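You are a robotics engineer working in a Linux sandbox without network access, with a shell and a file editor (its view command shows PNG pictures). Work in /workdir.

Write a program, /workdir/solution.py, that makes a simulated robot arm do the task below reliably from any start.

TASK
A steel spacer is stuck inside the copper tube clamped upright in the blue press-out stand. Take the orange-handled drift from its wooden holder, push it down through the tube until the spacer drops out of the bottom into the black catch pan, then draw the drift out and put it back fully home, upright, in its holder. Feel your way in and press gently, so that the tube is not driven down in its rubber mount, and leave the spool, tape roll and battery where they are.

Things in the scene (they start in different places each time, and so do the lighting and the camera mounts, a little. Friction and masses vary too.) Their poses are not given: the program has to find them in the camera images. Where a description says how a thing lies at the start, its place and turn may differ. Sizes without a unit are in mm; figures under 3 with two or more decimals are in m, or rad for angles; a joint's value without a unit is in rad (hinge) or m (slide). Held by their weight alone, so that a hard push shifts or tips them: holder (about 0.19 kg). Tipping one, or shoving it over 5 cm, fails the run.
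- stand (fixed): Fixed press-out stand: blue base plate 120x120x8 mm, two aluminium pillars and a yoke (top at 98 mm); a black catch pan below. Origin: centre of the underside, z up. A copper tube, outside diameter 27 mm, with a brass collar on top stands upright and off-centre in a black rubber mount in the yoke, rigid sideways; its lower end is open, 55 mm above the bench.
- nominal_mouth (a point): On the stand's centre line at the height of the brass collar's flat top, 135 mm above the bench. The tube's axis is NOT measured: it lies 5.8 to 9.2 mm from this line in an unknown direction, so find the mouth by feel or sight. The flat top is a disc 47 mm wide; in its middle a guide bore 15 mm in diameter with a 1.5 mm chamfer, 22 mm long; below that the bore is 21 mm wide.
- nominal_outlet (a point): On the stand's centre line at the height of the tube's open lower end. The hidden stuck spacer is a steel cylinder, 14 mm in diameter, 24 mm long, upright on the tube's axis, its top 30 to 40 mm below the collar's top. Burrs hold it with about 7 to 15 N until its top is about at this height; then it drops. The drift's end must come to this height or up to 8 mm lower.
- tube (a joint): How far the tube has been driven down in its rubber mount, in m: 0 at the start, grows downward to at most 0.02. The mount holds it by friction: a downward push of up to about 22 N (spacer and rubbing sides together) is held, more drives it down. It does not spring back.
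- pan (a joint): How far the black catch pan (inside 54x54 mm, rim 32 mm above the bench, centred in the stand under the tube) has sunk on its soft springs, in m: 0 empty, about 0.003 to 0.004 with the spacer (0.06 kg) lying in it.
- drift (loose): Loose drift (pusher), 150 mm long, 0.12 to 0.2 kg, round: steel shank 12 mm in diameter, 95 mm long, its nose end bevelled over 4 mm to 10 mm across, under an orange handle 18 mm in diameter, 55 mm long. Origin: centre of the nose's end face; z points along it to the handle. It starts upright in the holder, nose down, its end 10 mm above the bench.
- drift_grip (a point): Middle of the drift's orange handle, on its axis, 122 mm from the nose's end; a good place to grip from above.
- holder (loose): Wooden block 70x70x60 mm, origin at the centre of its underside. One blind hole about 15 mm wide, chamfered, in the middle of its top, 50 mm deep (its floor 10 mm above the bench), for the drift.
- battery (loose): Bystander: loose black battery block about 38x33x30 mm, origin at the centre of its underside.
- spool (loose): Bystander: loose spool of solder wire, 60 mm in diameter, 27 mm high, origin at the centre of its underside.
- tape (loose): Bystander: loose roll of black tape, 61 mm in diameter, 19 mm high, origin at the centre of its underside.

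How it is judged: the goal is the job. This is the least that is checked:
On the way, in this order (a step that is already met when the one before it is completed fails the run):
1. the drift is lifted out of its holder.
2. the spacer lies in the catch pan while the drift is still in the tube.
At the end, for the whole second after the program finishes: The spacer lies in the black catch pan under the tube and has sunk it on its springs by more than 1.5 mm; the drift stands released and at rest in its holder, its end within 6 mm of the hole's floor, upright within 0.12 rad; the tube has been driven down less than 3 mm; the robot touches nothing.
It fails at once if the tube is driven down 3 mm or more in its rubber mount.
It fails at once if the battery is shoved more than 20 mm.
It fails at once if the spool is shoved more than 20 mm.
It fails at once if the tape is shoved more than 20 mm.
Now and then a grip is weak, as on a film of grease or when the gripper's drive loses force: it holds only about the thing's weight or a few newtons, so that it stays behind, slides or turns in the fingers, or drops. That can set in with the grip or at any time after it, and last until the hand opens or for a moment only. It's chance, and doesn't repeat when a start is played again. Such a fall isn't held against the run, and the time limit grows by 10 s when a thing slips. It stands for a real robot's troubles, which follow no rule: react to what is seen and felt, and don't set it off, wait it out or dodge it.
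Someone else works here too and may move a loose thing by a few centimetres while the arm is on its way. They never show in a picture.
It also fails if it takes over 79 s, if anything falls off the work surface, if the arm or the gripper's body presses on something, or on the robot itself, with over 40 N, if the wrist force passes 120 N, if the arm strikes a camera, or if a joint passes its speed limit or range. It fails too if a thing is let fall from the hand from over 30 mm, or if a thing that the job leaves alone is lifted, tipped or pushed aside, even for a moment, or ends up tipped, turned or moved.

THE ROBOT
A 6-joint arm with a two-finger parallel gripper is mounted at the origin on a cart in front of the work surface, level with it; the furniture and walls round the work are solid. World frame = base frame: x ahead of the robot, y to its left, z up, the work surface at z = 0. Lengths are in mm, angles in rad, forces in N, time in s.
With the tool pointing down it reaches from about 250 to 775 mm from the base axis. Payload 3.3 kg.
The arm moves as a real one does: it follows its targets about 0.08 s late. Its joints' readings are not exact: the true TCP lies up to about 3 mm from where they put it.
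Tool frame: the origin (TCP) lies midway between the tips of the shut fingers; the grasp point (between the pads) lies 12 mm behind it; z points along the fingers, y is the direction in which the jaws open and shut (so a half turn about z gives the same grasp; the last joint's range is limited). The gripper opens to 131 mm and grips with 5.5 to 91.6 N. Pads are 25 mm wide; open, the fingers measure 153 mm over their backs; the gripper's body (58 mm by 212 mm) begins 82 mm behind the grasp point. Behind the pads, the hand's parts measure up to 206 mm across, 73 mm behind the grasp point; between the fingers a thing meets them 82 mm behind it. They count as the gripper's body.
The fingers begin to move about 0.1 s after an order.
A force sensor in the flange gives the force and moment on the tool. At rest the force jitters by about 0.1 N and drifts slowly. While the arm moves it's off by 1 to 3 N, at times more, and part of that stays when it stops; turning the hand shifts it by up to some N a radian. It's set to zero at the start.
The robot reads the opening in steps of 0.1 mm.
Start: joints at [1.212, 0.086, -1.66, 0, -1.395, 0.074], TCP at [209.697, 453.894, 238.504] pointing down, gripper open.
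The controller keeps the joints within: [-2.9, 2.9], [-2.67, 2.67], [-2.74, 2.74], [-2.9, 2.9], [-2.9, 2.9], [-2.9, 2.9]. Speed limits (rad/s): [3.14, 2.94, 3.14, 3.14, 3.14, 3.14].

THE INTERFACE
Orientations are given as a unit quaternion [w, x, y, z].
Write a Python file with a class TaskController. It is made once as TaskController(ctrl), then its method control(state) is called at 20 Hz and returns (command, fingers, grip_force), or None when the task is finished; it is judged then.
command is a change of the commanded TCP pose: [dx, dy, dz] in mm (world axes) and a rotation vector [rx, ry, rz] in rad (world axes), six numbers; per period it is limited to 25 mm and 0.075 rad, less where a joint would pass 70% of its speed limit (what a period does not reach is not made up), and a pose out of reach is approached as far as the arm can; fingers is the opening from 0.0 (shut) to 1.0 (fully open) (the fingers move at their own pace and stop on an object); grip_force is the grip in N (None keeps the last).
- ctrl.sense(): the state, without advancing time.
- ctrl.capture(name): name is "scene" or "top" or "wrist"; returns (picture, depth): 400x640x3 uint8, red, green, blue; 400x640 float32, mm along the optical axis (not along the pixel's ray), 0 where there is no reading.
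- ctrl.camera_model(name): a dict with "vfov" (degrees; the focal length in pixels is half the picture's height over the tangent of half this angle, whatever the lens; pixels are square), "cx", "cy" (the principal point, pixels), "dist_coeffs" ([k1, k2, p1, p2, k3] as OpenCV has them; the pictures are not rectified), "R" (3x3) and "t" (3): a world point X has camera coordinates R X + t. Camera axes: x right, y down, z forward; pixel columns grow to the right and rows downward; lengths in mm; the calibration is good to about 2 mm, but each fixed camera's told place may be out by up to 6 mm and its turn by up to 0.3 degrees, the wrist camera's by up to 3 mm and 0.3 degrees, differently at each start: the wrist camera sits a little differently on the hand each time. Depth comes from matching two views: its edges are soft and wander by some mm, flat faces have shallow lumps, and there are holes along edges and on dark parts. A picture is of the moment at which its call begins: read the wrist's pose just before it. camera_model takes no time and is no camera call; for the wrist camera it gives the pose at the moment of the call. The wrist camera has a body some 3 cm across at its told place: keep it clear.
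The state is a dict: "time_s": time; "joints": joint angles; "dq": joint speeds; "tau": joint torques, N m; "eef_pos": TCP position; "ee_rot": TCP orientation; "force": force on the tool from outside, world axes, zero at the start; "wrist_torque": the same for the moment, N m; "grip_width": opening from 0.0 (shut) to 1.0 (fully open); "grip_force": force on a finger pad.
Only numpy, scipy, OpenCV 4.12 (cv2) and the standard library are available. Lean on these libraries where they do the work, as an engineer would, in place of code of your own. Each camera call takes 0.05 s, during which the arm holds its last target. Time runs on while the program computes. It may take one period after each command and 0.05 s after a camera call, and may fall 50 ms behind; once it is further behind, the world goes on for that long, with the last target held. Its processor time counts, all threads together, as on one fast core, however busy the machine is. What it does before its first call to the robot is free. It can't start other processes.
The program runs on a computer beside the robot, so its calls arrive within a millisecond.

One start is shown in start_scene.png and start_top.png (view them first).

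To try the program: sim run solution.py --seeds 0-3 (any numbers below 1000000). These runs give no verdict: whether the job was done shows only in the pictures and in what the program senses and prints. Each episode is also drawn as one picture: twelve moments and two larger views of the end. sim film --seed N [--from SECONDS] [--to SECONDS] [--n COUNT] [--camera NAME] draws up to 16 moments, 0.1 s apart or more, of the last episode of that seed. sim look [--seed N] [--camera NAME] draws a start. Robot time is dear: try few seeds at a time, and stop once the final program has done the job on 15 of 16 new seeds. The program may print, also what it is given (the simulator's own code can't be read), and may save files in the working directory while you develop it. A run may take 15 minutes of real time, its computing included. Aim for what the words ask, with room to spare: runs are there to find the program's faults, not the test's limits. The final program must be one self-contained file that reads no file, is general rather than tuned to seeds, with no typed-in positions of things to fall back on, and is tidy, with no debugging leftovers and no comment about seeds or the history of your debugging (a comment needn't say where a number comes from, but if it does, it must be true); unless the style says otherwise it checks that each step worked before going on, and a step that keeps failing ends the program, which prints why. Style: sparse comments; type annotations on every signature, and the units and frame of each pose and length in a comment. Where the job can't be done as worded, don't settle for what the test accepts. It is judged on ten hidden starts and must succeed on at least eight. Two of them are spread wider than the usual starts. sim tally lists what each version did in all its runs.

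View /workdir/start_scene.png

View /workdir/start_top.png

```bash
cd /workdir; ls -la; sim --help; sim run --help; sim look --help; sim film --help; nproc; python3 -V
```

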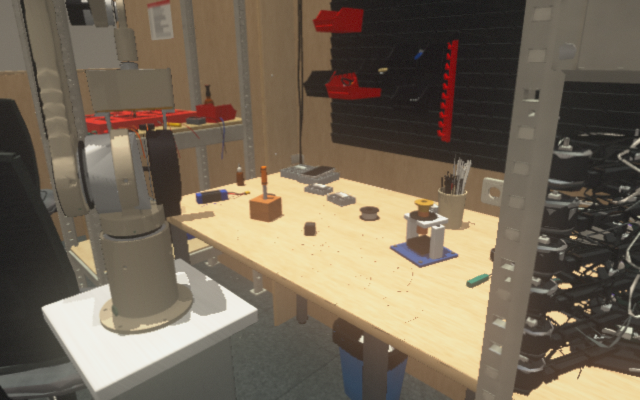

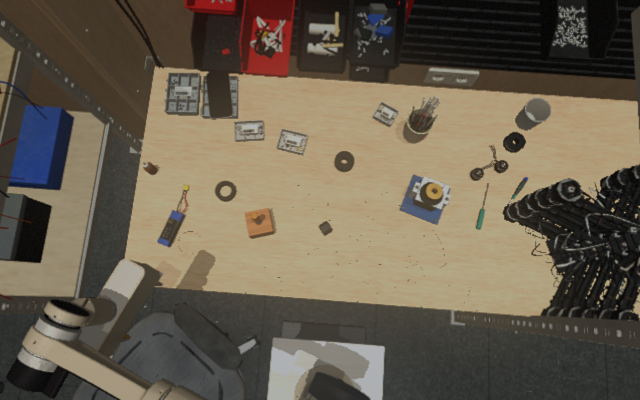

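```text
total 700
drwxr-xr-x  3 agent agent   4096 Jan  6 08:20 .
drwxr-xr-x 23 root  root    4096 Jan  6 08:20 ..
drwxr-xr-x  2 agent agent   4096 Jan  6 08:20 pics
-rw-r--r--  1 agent agent 357990 Jan  1  1970 start_scene.png
-rw-r--r--  1 agent agent 340961 Jan  1  1970 start_top.png
usage: sim [-h] {run,look,film,tally} ...

positional arguments:
  {run,look,film,tally}

options:
  -h, --help            show this help message and exit
usage: sim run [-h] [--seeds SEEDS] [--film] program

positional arguments:
  program

options:
  -h, --help     show this help message and exit
  --seeds SEEDS
  --film
usage: sim look [-h] [--seed SEED] [--camera CAMERA]

options:
  -h, --help       show this help message and exit
  --seed SEED
  --camera CAMERA
usage: sim film [-h] [--seed SEED] [--from START] [--to STOP] [--n N]
                [--camera CAMERA]

options:
  -h, --help       show this help message and exit
  --seed SEED
  --from START
  --to STOP
  --n N
  --camera CAMERA
4
Python 3.13.15
```

```bash
cd /workdir; mkdir -p d; cat > probe.py <<'E'
import numpy as np, pickle, time
class TaskController:
    def __init__(s, ctrl):
        s.c=ctrl
        out={}
        out['state']=ctrl.sense(); print(out['state'])
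        for n in ('top','scene','wrist'):
            m=ctrl.camera_model(n); print(n,m)
            out[n]=(m,)+tuple(ctrl.capture(n))
        pickle.dump(out,open('d/p_%d.pkl'%time.time_ns(),'wb'))
    def control(s,state): return None
E
sim run probe.py --seeds 0-5 | head -80; ls d pics
```

```text
seed 0: ran (1.45 s)
  peaks (forces smoothed over 0.04 s; joint_speed as a share of its limit): {'wrist_N': 0.02, 'joint_speed': 0.0}
  printed:
    {'time_s': 0.0, 'joints': array([ 1.21198766e+00,  8.64900703e-02, -1.66076847e+00,  1.17868872e-04,
           -1.39520100e+00,  7.39679079e-02]), 'dq': array([ 0.00160811, -0.0007202 , -0.00278704, -0.00102008, -0.00265821,
            0.00013918]), 'tau': array([ 4.42318896e-03, -2.85868989e+01,  1.91101239e+01, -9.82041500e-01,
            4.46512541e-03,  2.81960742e-03]), 'eef_pos': array([209.58789987, 453.70013461, 238.08622101]), 'ee_rot': array([ 2.13447639e-04,  8.42440344e-01,  5.38789453e-01, -3.81681084e-04]), 'force': array([0., 0., 0.]), 'wrist_torque': array([-6.27189659e-05, -8.82475888e-04,  5.33818842e-04]), 'grip_force': 0.0, 'grip_width': 0.9998932764140877}
    top {'vfov': 45.82360068955999, 'cx': 316.02607048442786, 'cy': 203.48818036223864, 'dist_coeffs': array([0.01380184, 0.        , 0.        , 0.        , 0.        ]), 'R': array([[-0.00447047, -0.99998949,  0.00101711],
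           [-0.97861095,  0.0041657 , -0.20567757],
           [ 0.20567117, -0.00191483, -0.97861928]]), 't': array([  63.15027279,  555.28541528, 1304.24492888])}
    scene {'vfov': 51.24660334574901, 'cx': 325.85962420312205, 'cy': 194.73906833656454, 'dist_coeffs': array([-0.01575356,  0.        ,  0.        ,  0.        ,  0.        ]), 'R': array([[ 0.71773027, -0.69563118, -0.03099225],
           [-0.23537723, -0.20048511, -0.9510012 ],
           [ 0.6553326 ,  0.68985722, -0.30762998]]), 't': array([-350.37588106,  227.755771  ,  849.38398316])}
    wrist {'vfov': 50.38343448352645, 'cx': 323.7080295187362, 'cy': 194.12214503850527, 'dist_coeffs': array([-0.01562624,  0.        ,  0.        ,  0.        ,  0.        ]), 'R': array([[ 0.90739222, -0.42028014, -0.00198964],
           [-0.40846683, -0.88298203,  0.23129543],
           [-0.0989657 , -0.20906297, -0.97288153]]), 't': array([-20.90350636, 455.45811151, 541.25727378])}
seed 1: ran (1.45 s)
  peaks (forces smoothed over 0.04 s; joint_speed as a share of its limit): {'wrist_N': 0.02, 'joint_speed': 0.0}
  printed:
    {'time_s': 0.0, 'joints': array([ 1.21200262e+00,  8.65037789e-02, -1.66078933e+00,  1.02979378e-04,
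           -1.39519678e+00,  7.40074738e-02]), 'dq': array([-2.83007608e-04,  6.12907547e-04, -2.38369895e-03,  4.26919447e-06,
            2.60417726e-03,  2.52533850e-03]), 'tau': array([ 5.94908311e-03, -2.85961259e+01,  1.91136065e+01, -9.80996524e-01,
            1.22407424e-02,  6.55763077e-03]), 'eef_pos': array([209.58310187, 453.69403033, 238.07043502]), 'ee_rot': array([ 2.28421298e-04,  8.42446266e-01,  5.38780182e-01, -3.89422353e-04]), 'force': array([0., 0., 0.]), 'wrist_torque': array([0.0102284 , 0.00681854, 0.00385417]), 'grip_force': 0.0, 'grip_width': 0.9998932764140877}
    top {'vfov': 45.82360068955999, 'cx': 316.02607048442786, 'cy': 203.48818036223864, 'dist_coeffs': array([0.01380184, 0.        , 0.        , 0.        , 0.        ]), 'R': array([[-0.01900491, -0.99981405,  0.00326874],
           [-0.98318003,  0.01809455, -0.18174051],
           [ 0.18164757, -0.00666772, -0.98334109]]), 't': array([  53.33349114,  521.53574348, 1313.28913409])}
    scene {'vfov': 51.24660334574901, 'cx': 325.85962420312205, 'cy': 194.73906833656454, 'dist_coeffs': array([-0.01575356,  0.        ,  0.        ,  0.        ,  0.        ]), 'R': array([[ 0.71986035, -0.69411066, -0.00338726],
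           [-0.21711117, -0.22052498, -0.95091087],
           [ 0.65929039,  0.68525844, -0.30944636]]), 't': array([-360.41116516,  226.69993901,  825.18844525])}
    wrist {'vfov': 50.38343448352645, 'cx': 323.7080295187362, 'cy': 194.12214503850527, 'dist_coeffs': array([-0.01562624,  0.        ,  0.        ,  0.        ,  0.        ]), 'R': array([[ 0.90739222, -0.42028014, -0.00198964],
           [-0.40846683, -0.88298203,  0.23129543],
           [-0.0989657 , -0.20906297, -0.97288153]]), 't': array([-20.9020736 , 455.4586242 , 541.25586031])}
seed 2: ran (1.45 s)
  peaks (forces smoothed over 0.04 s; joint_speed as a share of its limit): {'wrist_N': 0.02, 'joint_speed': 0.0}
  printed:
    {'time_s': 0.0, 'joints': array([ 1.21202276e+00,  8.65042909e-02, -1.66077971e+00,  1.16473957e-04,
           -1.39521305e+00,  7.40194745e-02]), 'dq': array([-0.00062404, -0.00109451,  0.00169061,  0.00110478,  0.00127908,
           -0.00187166]), 'tau': array([ 4.44846699e-03, -2.86023285e+01,  1.91098489e+01, -9.82181776e-01,
            5.10360788e-03, -5.06364608e-03]), 'eef_pos': array([209.5690508 , 453.69832054, 238.07398463]), 'ee_rot': array([ 2.25259490e-04,  8.42444710e-01,  5.38782612e-01, -3.96269343e-04]), 'force': array([0., 0., 0.]), 'wrist_torque': array([-0.00015702,  0.00148596,  0.00112055]), 'grip_force': 0.0, 'grip_width': 0.9998932764140877}
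    top {'vfov': 45.82360068955999, 'cx': 316.02607048442786, 'cy': 203.48818036223864, 'dist_coeffs': array([0.01380184, 0.        , 0.        , 0.        , 0.        ]), 'R': array([[-0.02442475, -0.99967156, -0.00775912],
           [-0.97935035,  0.02548491, -0.20055775],
           [ 0.20068962,  0.00270033, -0.97965115]]), 't': array([  62.46909701,  538.7108316 , 1333.49778341])}
    scene {'vfov': 51.24660334574901, 'cx': 325.85962420312205, 'cy': 194.73906833656454, 'dist_coeffs': array([-0.01575356,  0.        ,  0.        ,  0.        ,  0.        ]), 'R': array([[ 0.72210643, -0.69177231,  0.00365823],
           [-0.21563152, -0.23010531, -0.94897555],
           [ 0.65731679,  0.68447251, -0.31532844]]), 't': array([-359.30289714,  215.63252555,  855.23782086])}
    wrist {'vfov': 50.38343448352645, 'cx': 323.7080295187362, 'cy': 194.12214503850527, 'dist_coeffs': array([-0.01562624,  0.        ,  0.        ,  0.        ,  0.        ]), 'R': array([[ 0.90739222, -0.42028014, -0.00198964],
           [-0.40846683, -0.88298203,  0.23129543],
           [-0.0989657 , -0.20906297, -0.97288153]]), 't': array([-20.90259184, 455.45968798, 541.25543709])}
seed 3: ran (1.45 s)
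  peaks (forces smoothed over 0.04 s; joint_speed as a share of its limit): {'wrist_N': 0.02, 'joint_speed': 0.0}
  printed:
    {'time_s': 0.0, 'joints': array([ 1.21200825e+00,  8.65015994e-02, -1.66079465e+00,  1.14774035e-04,
           -1.39517664e+00,  7.39995920e-02]), 'dq': array([-0.0010744 ,  0.00149721,  0.00025085,  0.00164915, -0.0009182 ,
           -0.00122946]), 'tau': array([-1.44086350e-03, -2.86127494e+01,  1.91082637e+01, -9.74287496e-01,
            8.42406482e-03, -1.00408128e-03]), 'eef_pos': array([209.57841346, 453.70103328, 238.0684585 ]), 'ee_rot': array([ 2.18679993e-04,  8.42443187e-01,  5.38785003e-01, -3.86104514e-04]), 'force': array([0., 0., 0.]), 'wrist_torque': array([-0.00805225,  0.0012612 ,  0.00613843]), 'grip_force': 0.0, 'grip_width': 0.9998932764140877}
    top {'vfov': 45.82360068955999, 'cx': 316.02607048442786, 'cy': 203.48818036223864, 'dist_coeffs': array([0.01380184, 0.        , 0.        , 0.        , 0.        ]), 'R': array([[-0.01228423, -0.9999111 , -0.00518604],
           [-0.98199238,  0.01304159, -0.18846984],
           [ 0.18852071,  0.00277745, -0.98206529]]), 't': array([  55.39950445,  536.88329539, 1332.22637498])}
    scene {'vfov': 51.24660334574901, 'cx': 325.85962420312205, 'cy': 194.73906833656454, 'dist_coeffs': array([-0.01575356,  0.        ,  0.        ,  0.        ,  0.        ]), 'R': array([[ 0.73766434, -0.67467918,  0.02567739],
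           [-0.19082702, -0.24482053, -0.950604  ],
           [ 0.64763908,  0.69632673, -0.30934239]]), 't': array([-351.66185076,  219.95561735,  846.21047956])}
    wrist {'vfov': 50.38343448352645, 'cx': 323.7080295187362, 'cy': 194.12214503850527, 'dist_coeffs': array([-0.01562624,  0.        ,  0.        ,  0.        ,  0.        ]), 'R': array([[ 0.90739222, -0.42028014, -0.00198964],
           [-0.40846683, -0.88298203,  0.23129543],
           [-0.0989657 , -0.20906297, -0.97288153]]), 't': array([-20.90339402, 455.45911372, 541.25644195])}
seed 4: ran (1.45 s)
  peaks (forces smoothed over 0.04 s; joint_speed as a share of its limit): {'wrist_N': 0.02, 'joint_speed': 0.0}
  printed:
    {'time_s': 0.0, 'joints': array([ 1.21200615e+00,  8.65044087e-02, -1.66078393e+00,  1.26768267e-04,
           -1.39519366e+00,  7.39985723e-02]), 'dq': array([-5.82899942e-05,  7.78410359e-04, -8.26282490e-04, -1.10260271e-03,
           -1.64016468e-03,  7.89695700e-04]), 'tau': array([ 3.22132406e-03, -2.86077880e+01,  1.91082322e+01, -9.79391360e-01,
           -1.18923756e-03, -3.84554465e-03]), 'eef_pos': array([209.57497945, 453.70060918, 238.07144686]), 'ee_rot': array([ 2.16683671e-04,  8.42444042e-01,  5.38783662e-01, -3.93288592e-04]), 'force': array([0., 0., 0.]), 'wrist_torque': array([ 0.00142841, -0.00267159,  0.01250175]), 'grip_force': 0.0, 'grip_width': 0.9998932764140877}
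    top {'vfov': 45.82360068955999, 'cx': 316.02607048442786, 'cy': 203.48818036223864, 'dist_coeffs': array([0.01380184, 0.        , 0.        , 0.        , 0.        ]), 'R': array([[-0.07290675, -0.99732058, -0.00602248],
           [-0.97555924,  0.0725684 , -0.2074078 ],
           [ 0.20728911, -0.00924614, -0.97823603]]), 't': array([  79.26569969,  553.70708401, 1295.49327946])}
    scene {'vfov': 51.24660334574901, 'cx': 325.85962420312205, 'cy': 194.73906833656454, 'dist_coeffs': array([-0.01575356,  0.        ,  0.        ,  0.        ,  0.        ]), 'R': array([[ 0.71873244, -0.69527413,  0.00418996],
           [-0.23022042, -0.24366563, -0.94213885],
           [ 0.65606572,  0.67618115, -0.3351967 ]]), 't': array([-359.12823445,  222.00096166,  837.40879764])}
    wrist {'vfov': 50.38343448352645, 'cx': 323.7080295187362, 'cy': 194.12214503850527, 'dist_coeffs': array([-0.01562624,  0.        ,  0.        ,  0.        ,  0.        ]), 'R': array([[ 0.90739222, -0.42028014, -0.00198964],
           [-0.40846683, -0.88298203,  0.23129543],
           [-0.0989657 , -0.20906297, -0.97288153]]), 't': array([-20.90120692, 455.45821028, 541.25554991])}
d:
p_1799223744592565398.pkl
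p_1799223744710243500.pkl
p_1799223744891980981.pkl
p_1799223745018106948.pkl
p_1799223750761683315.pkl
p_1799223750912084305.pkl

pics:
```

```bash
cd /workdir; cat > v.py <<'E'
import pickle,glob,cv2,numpy as np
from scipy.spatial.transform import Rotation as Ro
fs=sorted(glob.glob('d/p_*'))
D=[pickle.load(open(f,'rb')) for f in fs]
def cloud(m,d):
    f=200/np.tan(np.radians(m['vfov']/2));K=np.array([[f,0,m['cx']],[0,f,m['cy']],[0,0,1]])
    u,v=np.meshgrid(np.arange(640.),np.arange(400.))
    n=cv2.undistortPoints(np.stack([u,v],-1).reshape(-1,1,2),K,m['dist_coeffs']).reshape(400,640,2)
    return (np.dstack([n*d[...,None],d])-m['t'])@m['R']
if __name__=='__main__':
  rows=[]
  for o in D:
    m,im,d=o['top'];P=cloud(m,d)
    h=cv2.applyColorMap(np.clip((P[...,2]+20)*255/180,0,255).astype('u1'),cv2.COLORMAP_JET);h[d==0]=0
    rows.append(np.hstack([im[60:320,120:560,::-1],h[60:320,120:560]]))
  cv2.imwrite('a.png',np.hstack([np.vstack(rows[:3]),np.vstack(rows[3:])]))
  s=D[0]['state'];m=D[0]['wrist'][0]
  R=Ro.from_quat(s['ee_rot'],scalar_first=True).as_matrix()
  print(R.round(3), R.T@(-m['R'].T@m['t']-s['eef_pos']), (R.T@m['R'].T).round(3))
  for n in('top','scene'):m=D[0][n][0];print(-m['R'].T@m['t'])
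  cv2.imwrite('b.png',np.vstack([np.hstack([D[i][n][1][...,::-1] for n in('wrist','scene')]) for i in (0,1)]))
E
python3 v.py
```

View /workdir/a.png

View /workdir/b.png

```text
[[ 0.419  0.908 -0.   ]
 [ 0.908 -0.419 -0.001]
 [-0.001 -0.    -1.   ]] [  68.34818685   22.30935478 -183.18443395] [[-0.001 -0.973 -0.23 ]
 [ 1.    -0.    -0.002]
 [ 0.002 -0.23   0.973]]
[ 276.74357886   44.69258084 1409.8068864 ]
[-246.6570932  -772.64825411  479.8892168 ]
```

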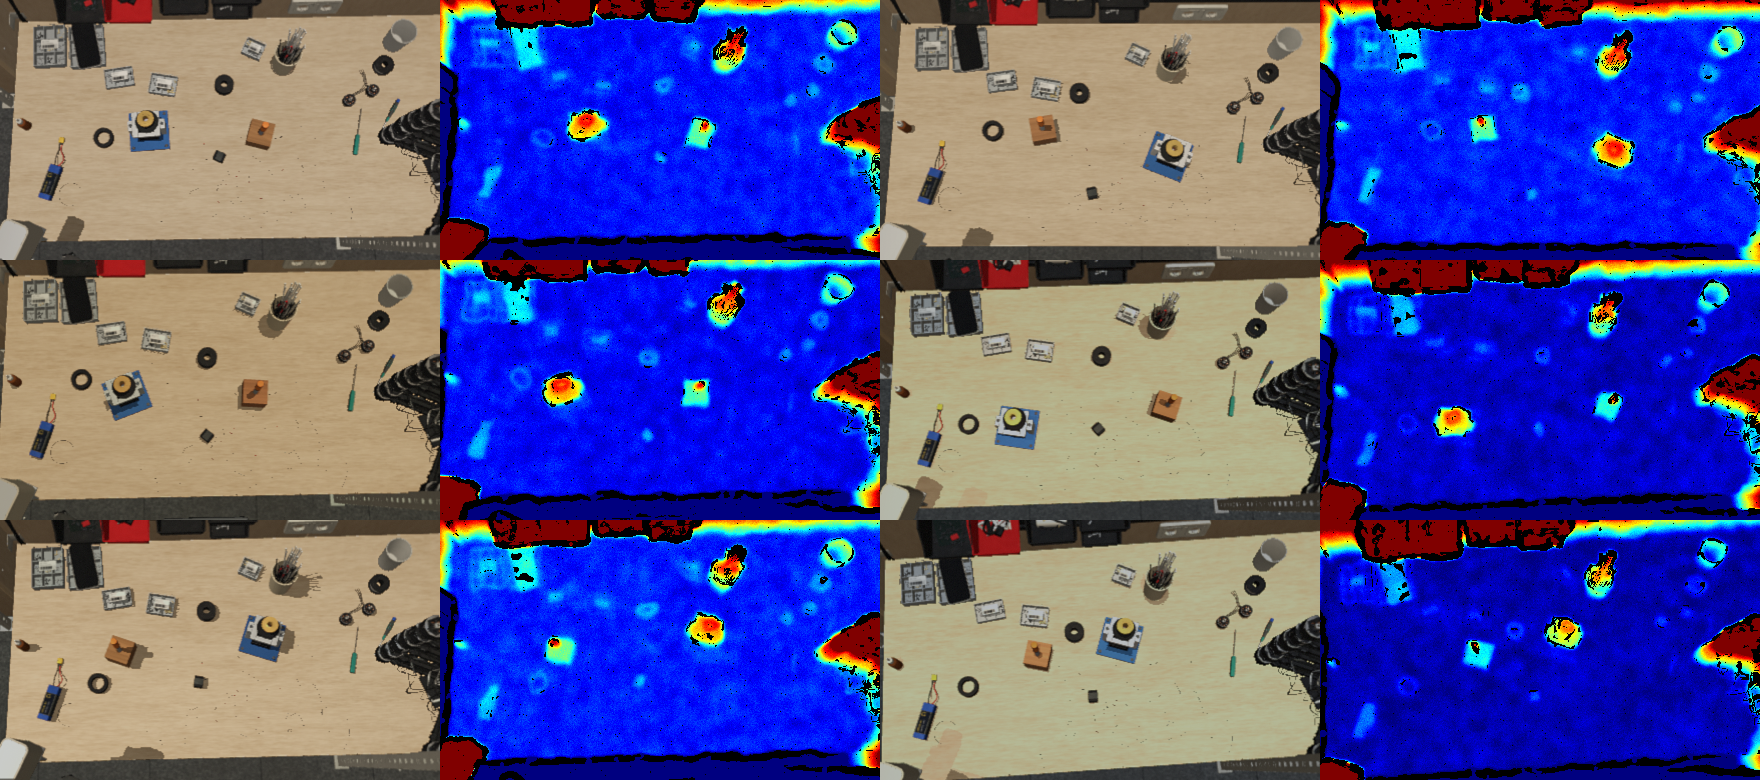

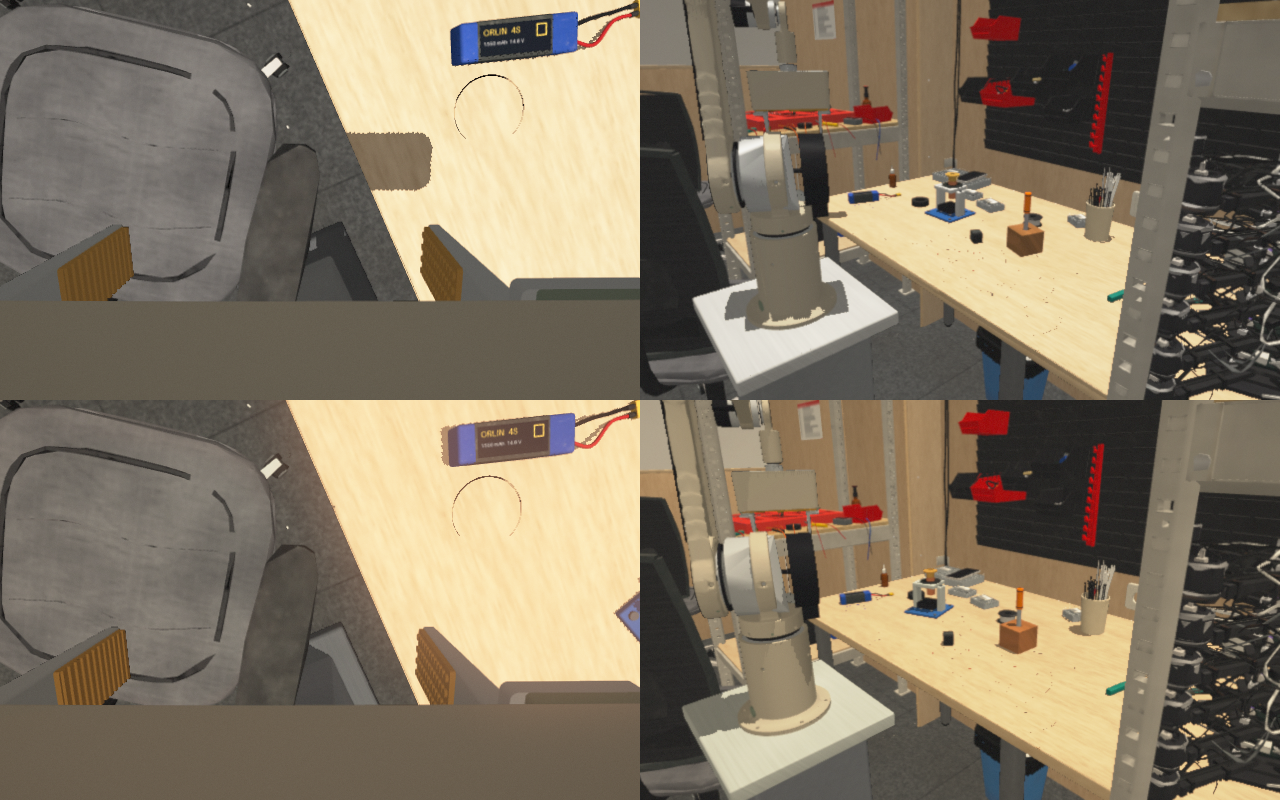

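```bash
cd /workdir; cat > base.py <<'E'
import numpy as np, pickle, time, cv2
from scipy.spatial.transform import Rotation as Ro
def rays(m):
    f=200/np.tan(np.radians(m['vfov']/2));K=np.array([[f,0,m['cx']],[0,f,m['cy']],[0,0,1]])
    u,v=np.meshgrid(np.arange(640.),np.arange(400.))
    n=cv2.undistortPoints(np.stack([u,v],-1).reshape(-1,1,2),K,m['dist_coeffs']).reshape(400,640,2)
    return np.dstack([n,np.ones((400,640))])@m['R'], -m['R'].T@m['t']
def coarse(m,im,d):
    r,c=rays(m);P=c+r*d[...,None]
    ws=(d>0)&(P[...,0]>280)&(P[...,0]<720)&(abs(P[...,1])<430)
    z=P[...,2]-np.median(P[...,2][ws])
    hsv=cv2.cvtColor(im,cv2.COLOR_RGB2HSV);H,S,V=[hsv[...,i].astype(int) for i in range(3)]
    def big(mask,h):
        n,l,st,ce=cv2.connectedComponentsWithStats(cv2.morphologyEx(mask.astype('u1'),cv2.MORPH_CLOSE,np.ones((3,3))))
        k=1+np.argmax(st[1:,4]);q=r[l==k];q=c+q*((h-c[2])/q[:,2:]);print(st[k],np.median(hsv[l==k],0));return q.mean(0)
    return big(ws&(z>35)&(z<80)&(H<18)&(S>120),60),big(ws&(z>95)&(H>14)&(H<35)&(S>90),135)
E
python3 -c "
from base import *
from v import D,cloud
for o in D: print(coarse(*o['top']))
P=cloud(D[0]['top'][0],D[0]['top'][2]).reshape(-1,3);P=P[D[0]['top'][2].ravel()>0]
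print('     ',*['%4d'%y for y in range(700,-701,-50)])
for x in range(950,150,-50):
  print('%4d:'%x,*['%4d'%(np.percentile(np.r_[-99,P[(abs(P[:,0]-x)<25)&(abs(P[:,1]-y)<25),2]],99)) for y in range(700,-701,-50)])
"
cat base.py > probe.py; cat >> probe.py <<'E'
class TaskController:
    def __init__(s, ctrl):
        s.c=ctrl; s.g=s.run(); s.f=1.0; s.out=[]; s.log=[]
        st=ctrl.sense(); s.p=st['eef_pos'].copy(); s.R=Ro.from_quat(st['ee_rot'],scalar_first=True)
    def control(s,state):
        s.s=state; s.log.append((state,s.p.copy())); return next(s.g,None)
    def move(s,p,R=None,v=250):
        p=np.array(p,float);R=R or s.R;d=p-s.p;w=(R*s.R.inv()).as_rotvec()
        n=int(max(np.linalg.norm(d)/v*1.5,np.linalg.norm(w)*1.5,.3)*20)+1
        t=np.linspace(0,1,n+1);t=np.diff(3*t*t-2*t**3)
        for k in t:
            s.p=s.p+d*k
            yield np.r_[d*k,w*k],s.f,50
        s.R=R
        yield from s.wait(8)
        print(round(s.s['time_s'],2),p.round(1),(s.s['eef_pos']-p).round(2),s.s['force'].round(2),s.s['grip_width']*131,s.s['grip_force'])
    def wait(s,n):
        for i in range(n): yield np.zeros(6),s.f,50
    def snap(s,n='wrist'):
        st=s.c.sense();m=s.c.camera_model(n);s.out.append((st,m)+tuple(s.c.capture(n)));return s.out[-1][1:]
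    def run(s):
        h,m=coarse(*s.snap('top'))
        R=Ro.from_quat([0,1,0,0],scalar_first=True)
        s.f=.5
        yield from s.move([h[0]-20,h[1],270],R);s.snap()
        yield from s.move([h[0],h[1],190],R);mm,im,d=s.snap()
        r,c=rays(mm);P=c+r*d[...,None]
        k=(d>0)&(abs(P[...,2]-160)<8)&(np.linalg.norm(P[...,:2]-h[:2],axis=2)<30)
        h=np.median(P[k],0);print('handle',h,k.sum())
        yield from s.move([h[0],h[1],120],R);s.snap()
        s.f=0; yield from s.wait(20);s.snap()
        yield from s.move([h[0],h[1],190],R,100);s.snap()
        yield from s.move([h[0],h[1],275],R);s.snap()
        yield from s.move([m[0]-40,m[1],275],R);s.snap()
        yield from s.move([m[0],m[1],257],R);s.snap();s.snap('scene')
        yield from s.move([m[0],m[1],275],R)
        yield from s.move([h[0]-50,h[1],275],R)
        yield from s.move([h[0]-25,h[1],195],R);s.snap()
        yield from s.move([h[0],h[1],185],R)
        yield from s.move([h[0],h[1],121],R,40)
        s.f=.5; yield from s.wait(15)
        yield from s.move([h[0],h[1],200],R);s.snap()
        pickle.dump((s.out,s.log),open('d/q_%d_%d.pkl'%(m[0],m[1]),'wb'))
E
sim run probe.py --seeds 0-2; ls d pics
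```

```text
[366 179  29  29 441] [ 14. 144. 149.]
[256 173  19  15 197] [ 20. 144. 174.]
(array([ 561.08114941, -135.29206879,   60.        ]), array([589.62231139, 188.44004732, 135.        ]))
[362 180  26  26 481] [ 13. 159. 151.]
[233 177  19  16 236] [ 18. 155. 169.]
(array([ 545.2380449 , -125.26977201,   60.        ]), array([561.56483062, 243.61828424, 135.        ]))
[226 177  30  27 480] [ 14. 152. 150.]
[381 157  18  16 228] [ 19.  147.5 189.5]
(array([581.4969038 , 268.61203221,  60.        ]), array([ 629.20045391, -159.60993359,  135.        ]))
[271 176  25  26 429] [ 14. 146. 154.]
[405 199  19  18 257] [ 20. 143. 180.]
(array([598.05378646, 156.46085946,  60.        ]), array([ 525.65096896, -203.26771833,  135.        ]))
[395 193  27  28 427] [ 14. 155. 167.]
[244 208  19  18 238] [ 29. 128. 181.]
(array([ 527.14240037, -218.48405573,   60.        ]), array([498.60349581, 220.63988403, 135.        ]))
[264 181  28  28 502] [ 14. 145. 175.]
[356 160  19  15 199] [ 24. 139. 176.]
(array([591.19880708, 144.54503568,  60.        ]), array([ 633.25150962, -102.25977072,  135.        ]))
       700  650  600  550  500  450  400  350  300  250  200  150  100   50    0  -50 -100 -150 -200 -250 -300 -350 -400 -450 -500 -550 -600 -650 -700
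 950:  -99  -99  439  420  411  410  423  -99    6  423  425  432  433  435  443  438  443  426  412  408  413  410  409  385  281  215  403  394  331
 900:  -99  -99  515   25   34  164  398  416  394  429  384  447  428  409  466  486  480  368   14   49   46   12  491  510   15  484  501  363  288
 850:  527  188  587   32   42   31   54  594  571  574  389  428  431  424  467  479  483   37   91  153   54   14  569  522  576  368  533  430  326
 800: -100  610  618   20   22   21  151  586  575  578  376  394  406  423  438  443  461   21  138  154   75  561  566  525  578   64  530  429  178
 750: -100  -60   11    7    9   13   13   14   31   31   12   29   16   11  443  443   11   11   87   97   15   12   12  527   31   32  518  435   14
 700:  -99  -68    9    8   13   11   10   10   13   13   17   31   13   11   30   32   14   12   11   12   11   10   29   26   34   14  507  432   31
 650:  -99  -99   17   24   14   13   10   11   10   40   62   62    9   12   11   14   14   19   13   14   17   16   29   28   15   23  495  441  361
 600:  -99  -99   33   60   11   16   10   18   17  100  141  139   11   11   12   14   65  134   52   12   14   14   13   17  249  328  485  440  335
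 550:  -99  -99    6    8   12   14    9   22   20  100  127  105   18   18   14   13   67  146   39    8   11   16   24   27  372  367  478  434  295
 500:  -99  -99   12   11   19   28   10   14   13   13   15   13   15   14   37   30   15   16   16   13   13   12   19   19  356  340  347  377  354
 450: -104  -82    9   13   40   40   12   12   12   11   10   13   12   12   14   13   15   13   14   13   13   14   12   11   12   15  253  353  355
 400:  -99  -99    9   12   38   22   11   11   11   11    8   13   14   14   13   13   13   13   14   13    9   16   14   11   14   14  257  352  346
 350:  -99  -99   26   31   17   14    9    8    8   11   12   14   13   12   12   14   14   12   13   14   16   13   13   15   13   12  166  353  334
 300:  -99  -99   64   11   25  446  448    8   10    9   12   12   11   12   12   14   17   12   11   13   17   13   13   12   16   14  372  370  306
 250:  -83  -46 -315 -246  420  545  449    6  -14   -2  -14    4   -2    4    2    0    0  -20  -35  -10   -5  -13   10  -10    9  460  460  390  -99
 200:  142  243  285  189  625  624  608 -734 -738 -734 -731 -725 -705 -721 -727 -731 -729 -716 -716 -729 -735 -734 -737 -742 -738 -693  276 -155 -234
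seed 0: ran (23.3 s)
  peaks (forces smoothed over 0.04 s; joint_speed as a share of its limit): {'wrist_N': 4.05, 'joint_speed': 0.16}
  printed:
    [271 176  25  26 429] [ 14. 146. 154.]
    [405 199  19  18 257] [ 20. 143. 180.]
    3.3 [578.1 156.5 270. ] [0.03 0.28 0.27] [ 3.77 -3.06 -0.26] 65.55592315901815 0.0
    4.25 [598.1 156.5 190. ] [ 0.12  0.3  -0.62] [ 3.6  -3.24  0.19] 65.55592315901815 0.0
    handle [596.97309944 156.21806561 160.04626749] 797
    5.15 [597.  156.2 120. ] [-0.8  -0.13  0.42] [ 3.33 -3.38 -0.14] 65.55592315901815 0.0
    7.7 [597.  156.2 190. ] [ 0.38 -0.01  0.73] [ 3.67 -3.67 -2.09] 17.112486659551763 49.96815735474229
    8.7 [597.  156.2 275. ] [0.96 0.21 2.12] [ 3.66 -3.54 -1.9 ] 17.112486659551763 49.96833784505725
    11.45 [ 485.7 -203.3  275. ] [-0.03  0.12  0.4 ] [ 3.09 -3.2  -2.15] 17.112486659551763 49.96806051582098
    12.25 [ 525.7 -203.3  257. ] [ 0.94 -0.36  0.69] [ 3.53 -2.97 -1.78] 17.112486659551763 49.96806180104613
    13.1 [ 525.7 -203.3  275. ] [0.6  0.14 1.32] [ 3.92 -3.28 -2.26] 17.112486659551763 49.968307949602604
    15.7 [547.  156.2 275. ] [-0.06  0.36  0.24] [ 3.59 -3.68 -1.92] 17.112486659551763 49.968261793255806
    16.65 [572.  156.2 195. ] [ 0.23  0.45 -0.46] [ 3.4  -3.13 -1.77] 17.112486659551763 49.968223851174116
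    17.45 [597.  156.2 185. ] [ 0.82 -0.13 -0.63] [ 3.17 -3.73 -1.99] 17.112486659551763 49.96859623119235
    20.3 [597.  156.2 121. ] [0.12 0.17 0.41] [ 3.52 -3.33 -1.22] 17.112486659551763 49.96817070990801
    21.95 [597.  156.2 200. ] [-0.05  0.11 -0.93] [ 3.59 -3.24 -0.32] 65.55592315901815 0.0
seed 1: ran (24.55 s)
  peaks (forces smoothed over 0.04 s; joint_speed as a share of its limit): {'wrist_N': 4.07, 'joint_speed': 0.2}
  printed:
    [362 180  26  26 481] [ 13. 159. 151.]
    [233 177  19  16 236] [ 18. 155. 169.]
    4.45 [ 525.2 -125.3  270. ] [0.07 0.19 0.34] [-3.57  0.27 -0.35] 65.55592315901815 0.0
    5.4 [ 545.2 -125.3  190. ] [ 0.24 -0.16 -0.24] [-3.43 -0.35  0.21] 65.55592315901815 0.0
    handle [ 555.08852234 -132.87754012  159.88117551] 770
    6.3 [ 555.1 -132.9  120. ] [-0.65  0.77 -0.23] [-3.51  0.09 -0.11] 65.55592315901815 0.0
    8.85 [ 555.1 -132.9  190. ] [0.31 0.14 0.76] [-3.33  0.07 -1.98] 17.112486659551763 49.92684407159686
    9.85 [ 555.1 -132.9  275. ] [0.98 0.02 2.13] [-3.4   0.06 -1.52] 17.112486659551763 49.92672963067889
    12.6 [521.6 243.6 275. ] [-0.09  0.36  0.24] [-3.46 -0.24 -1.28] 17.112486659551763 49.92693554610014
    13.4 [561.6 243.6 257. ] [0.27 0.94 0.78] [-3.31 -0.31 -1.57] 17.112486659551763 49.92688413709402
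    14.25 [561.6 243.6 275. ] [0.52 0.42 1.3 ] [-3.3   0.05 -1.83] 17.112486659551763 49.92692509666085
    16.95 [ 505.1 -132.9  275. ] [-0.04 -0.16  0.47] [-3.77  0.02 -1.49] 17.112486659551763 49.92685563862324
    17.9 [ 530.1 -132.9  195. ] [ 0.47 -0.24 -0.22] [-2.99  0.23 -1.7 ] 17.112486659551763 49.9268701672554
    18.7 [ 555.1 -132.9  185. ] [ 0.66  0.26 -0.57] [-3.21 -0.09 -1.55] 17.112486659551763 49.92706345394254
    21.55 [ 555.1 -132.9  121. ] [0.15 0.35 0.4 ] [-3.   -0.1  -1.53] 17.112486659551763 49.92697136476636
    23.2 [ 555.1 -132.9  200. ] [-0.11  0.38 -0.83] [-3.18  0.37  0.08] 65.55592315901815 0.0
seed 2: ran (23.6 s)
  peaks (forces smoothed over 0.04 s; joint_speed as a share of its limit): {'wrist_N': 4.16, 'joint_speed': 0.16}
  printed:
    [226 177  30  27 480] [ 14. 152. 150.]
    [381 157  18  16 228] [ 19.  147.5 189.5]
    2.85 [561.5 268.6 270. ] [0.05 0.22 0.39] [-1.24 -0.51 -0.4 ] 65.55592315901815 0.0
    3.8 [581.5 268.6 190. ] [-0.02  0.36 -0.81] [-1.02 -0.9   0.53] 65.55592315901815 0.0
    handle [580.02936706 269.46229343 158.15919529] 749
    4.7 [580.  269.5 120. ] [-0.1  -1.32  0.56] [-0.8  -0.58  0.64] 65.55592315901815 0.0
    7.25 [580.  269.5 190. ] [0.32 0.26 0.73] [-1.3  -0.66 -2.31] 17.112486659551763 49.97435359284282
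    8.25 [580.  269.5 275. ] [0.85 0.52 2.13] [-1.13 -0.72 -1.8 ] 17.112486659551763 49.97429061681032
    11.3 [ 589.2 -159.6  275. ] [0.07 0.13 0.3 ] [-0.95 -0.73 -1.89] 17.112486659551763 49.97409079223871
    12.1 [ 629.2 -159.6  257. ] [ 0.22 -0.24  1.05] [-0.87 -0.84 -2.11] 17.112486659551763 49.97431246563792
    12.95 [ 629.2 -159.6  275. ] [0.57 0.16 1.27] [-1.09 -1.23 -1.86] 17.112486659551763 49.97432414442301
    16.0 [530.  269.5 275. ] [-0.07  0.48  0.27] [-1.24 -0.88 -2.09] 17.112486659551763 49.974196180701256
    16.95 [555.  269.5 195. ] [ 0.04  0.56 -0.71] [-1.08 -1.09 -1.89] 17.112486659551763 49.9741574563086
    17.75 [580.  269.5 185. ] [ 0.92 -0.3  -0.86] [-1.3  -0.79 -2.53] 17.112486659551763 49.97402250766754
    20.6 [580.  269.5 121. ] [0.14 0.15 0.41] [-1.28 -0.81 -1.88] 17.112486659551763 49.9744057841599
    22.25 [580.  269.5 200. ] [ 0.05  0.07 -0.89] [-0.9  -0.9  -0.17] 65.55592315901815 0.0
seed 0 drawn, picture: /workdir/pics/film_9_0.png
seed 1 drawn, picture: /workdir/pics/film_9_1.png
seed 2 drawn, picture: /workdir/pics/film_9_2.png
3 run
d:
p_1799223744592565398.pkl
p_1799223744710243500.pkl
p_1799223744891980981.pkl
p_1799223745018106948.pkl
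p_1799223750761683315.pkl
p_1799223750912084305.pkl
q_525_-203.pkl
q_561_243.pkl
q_629_-159.pkl

pics:
film_9_0.png
film_9_1.png
film_9_2.png
```

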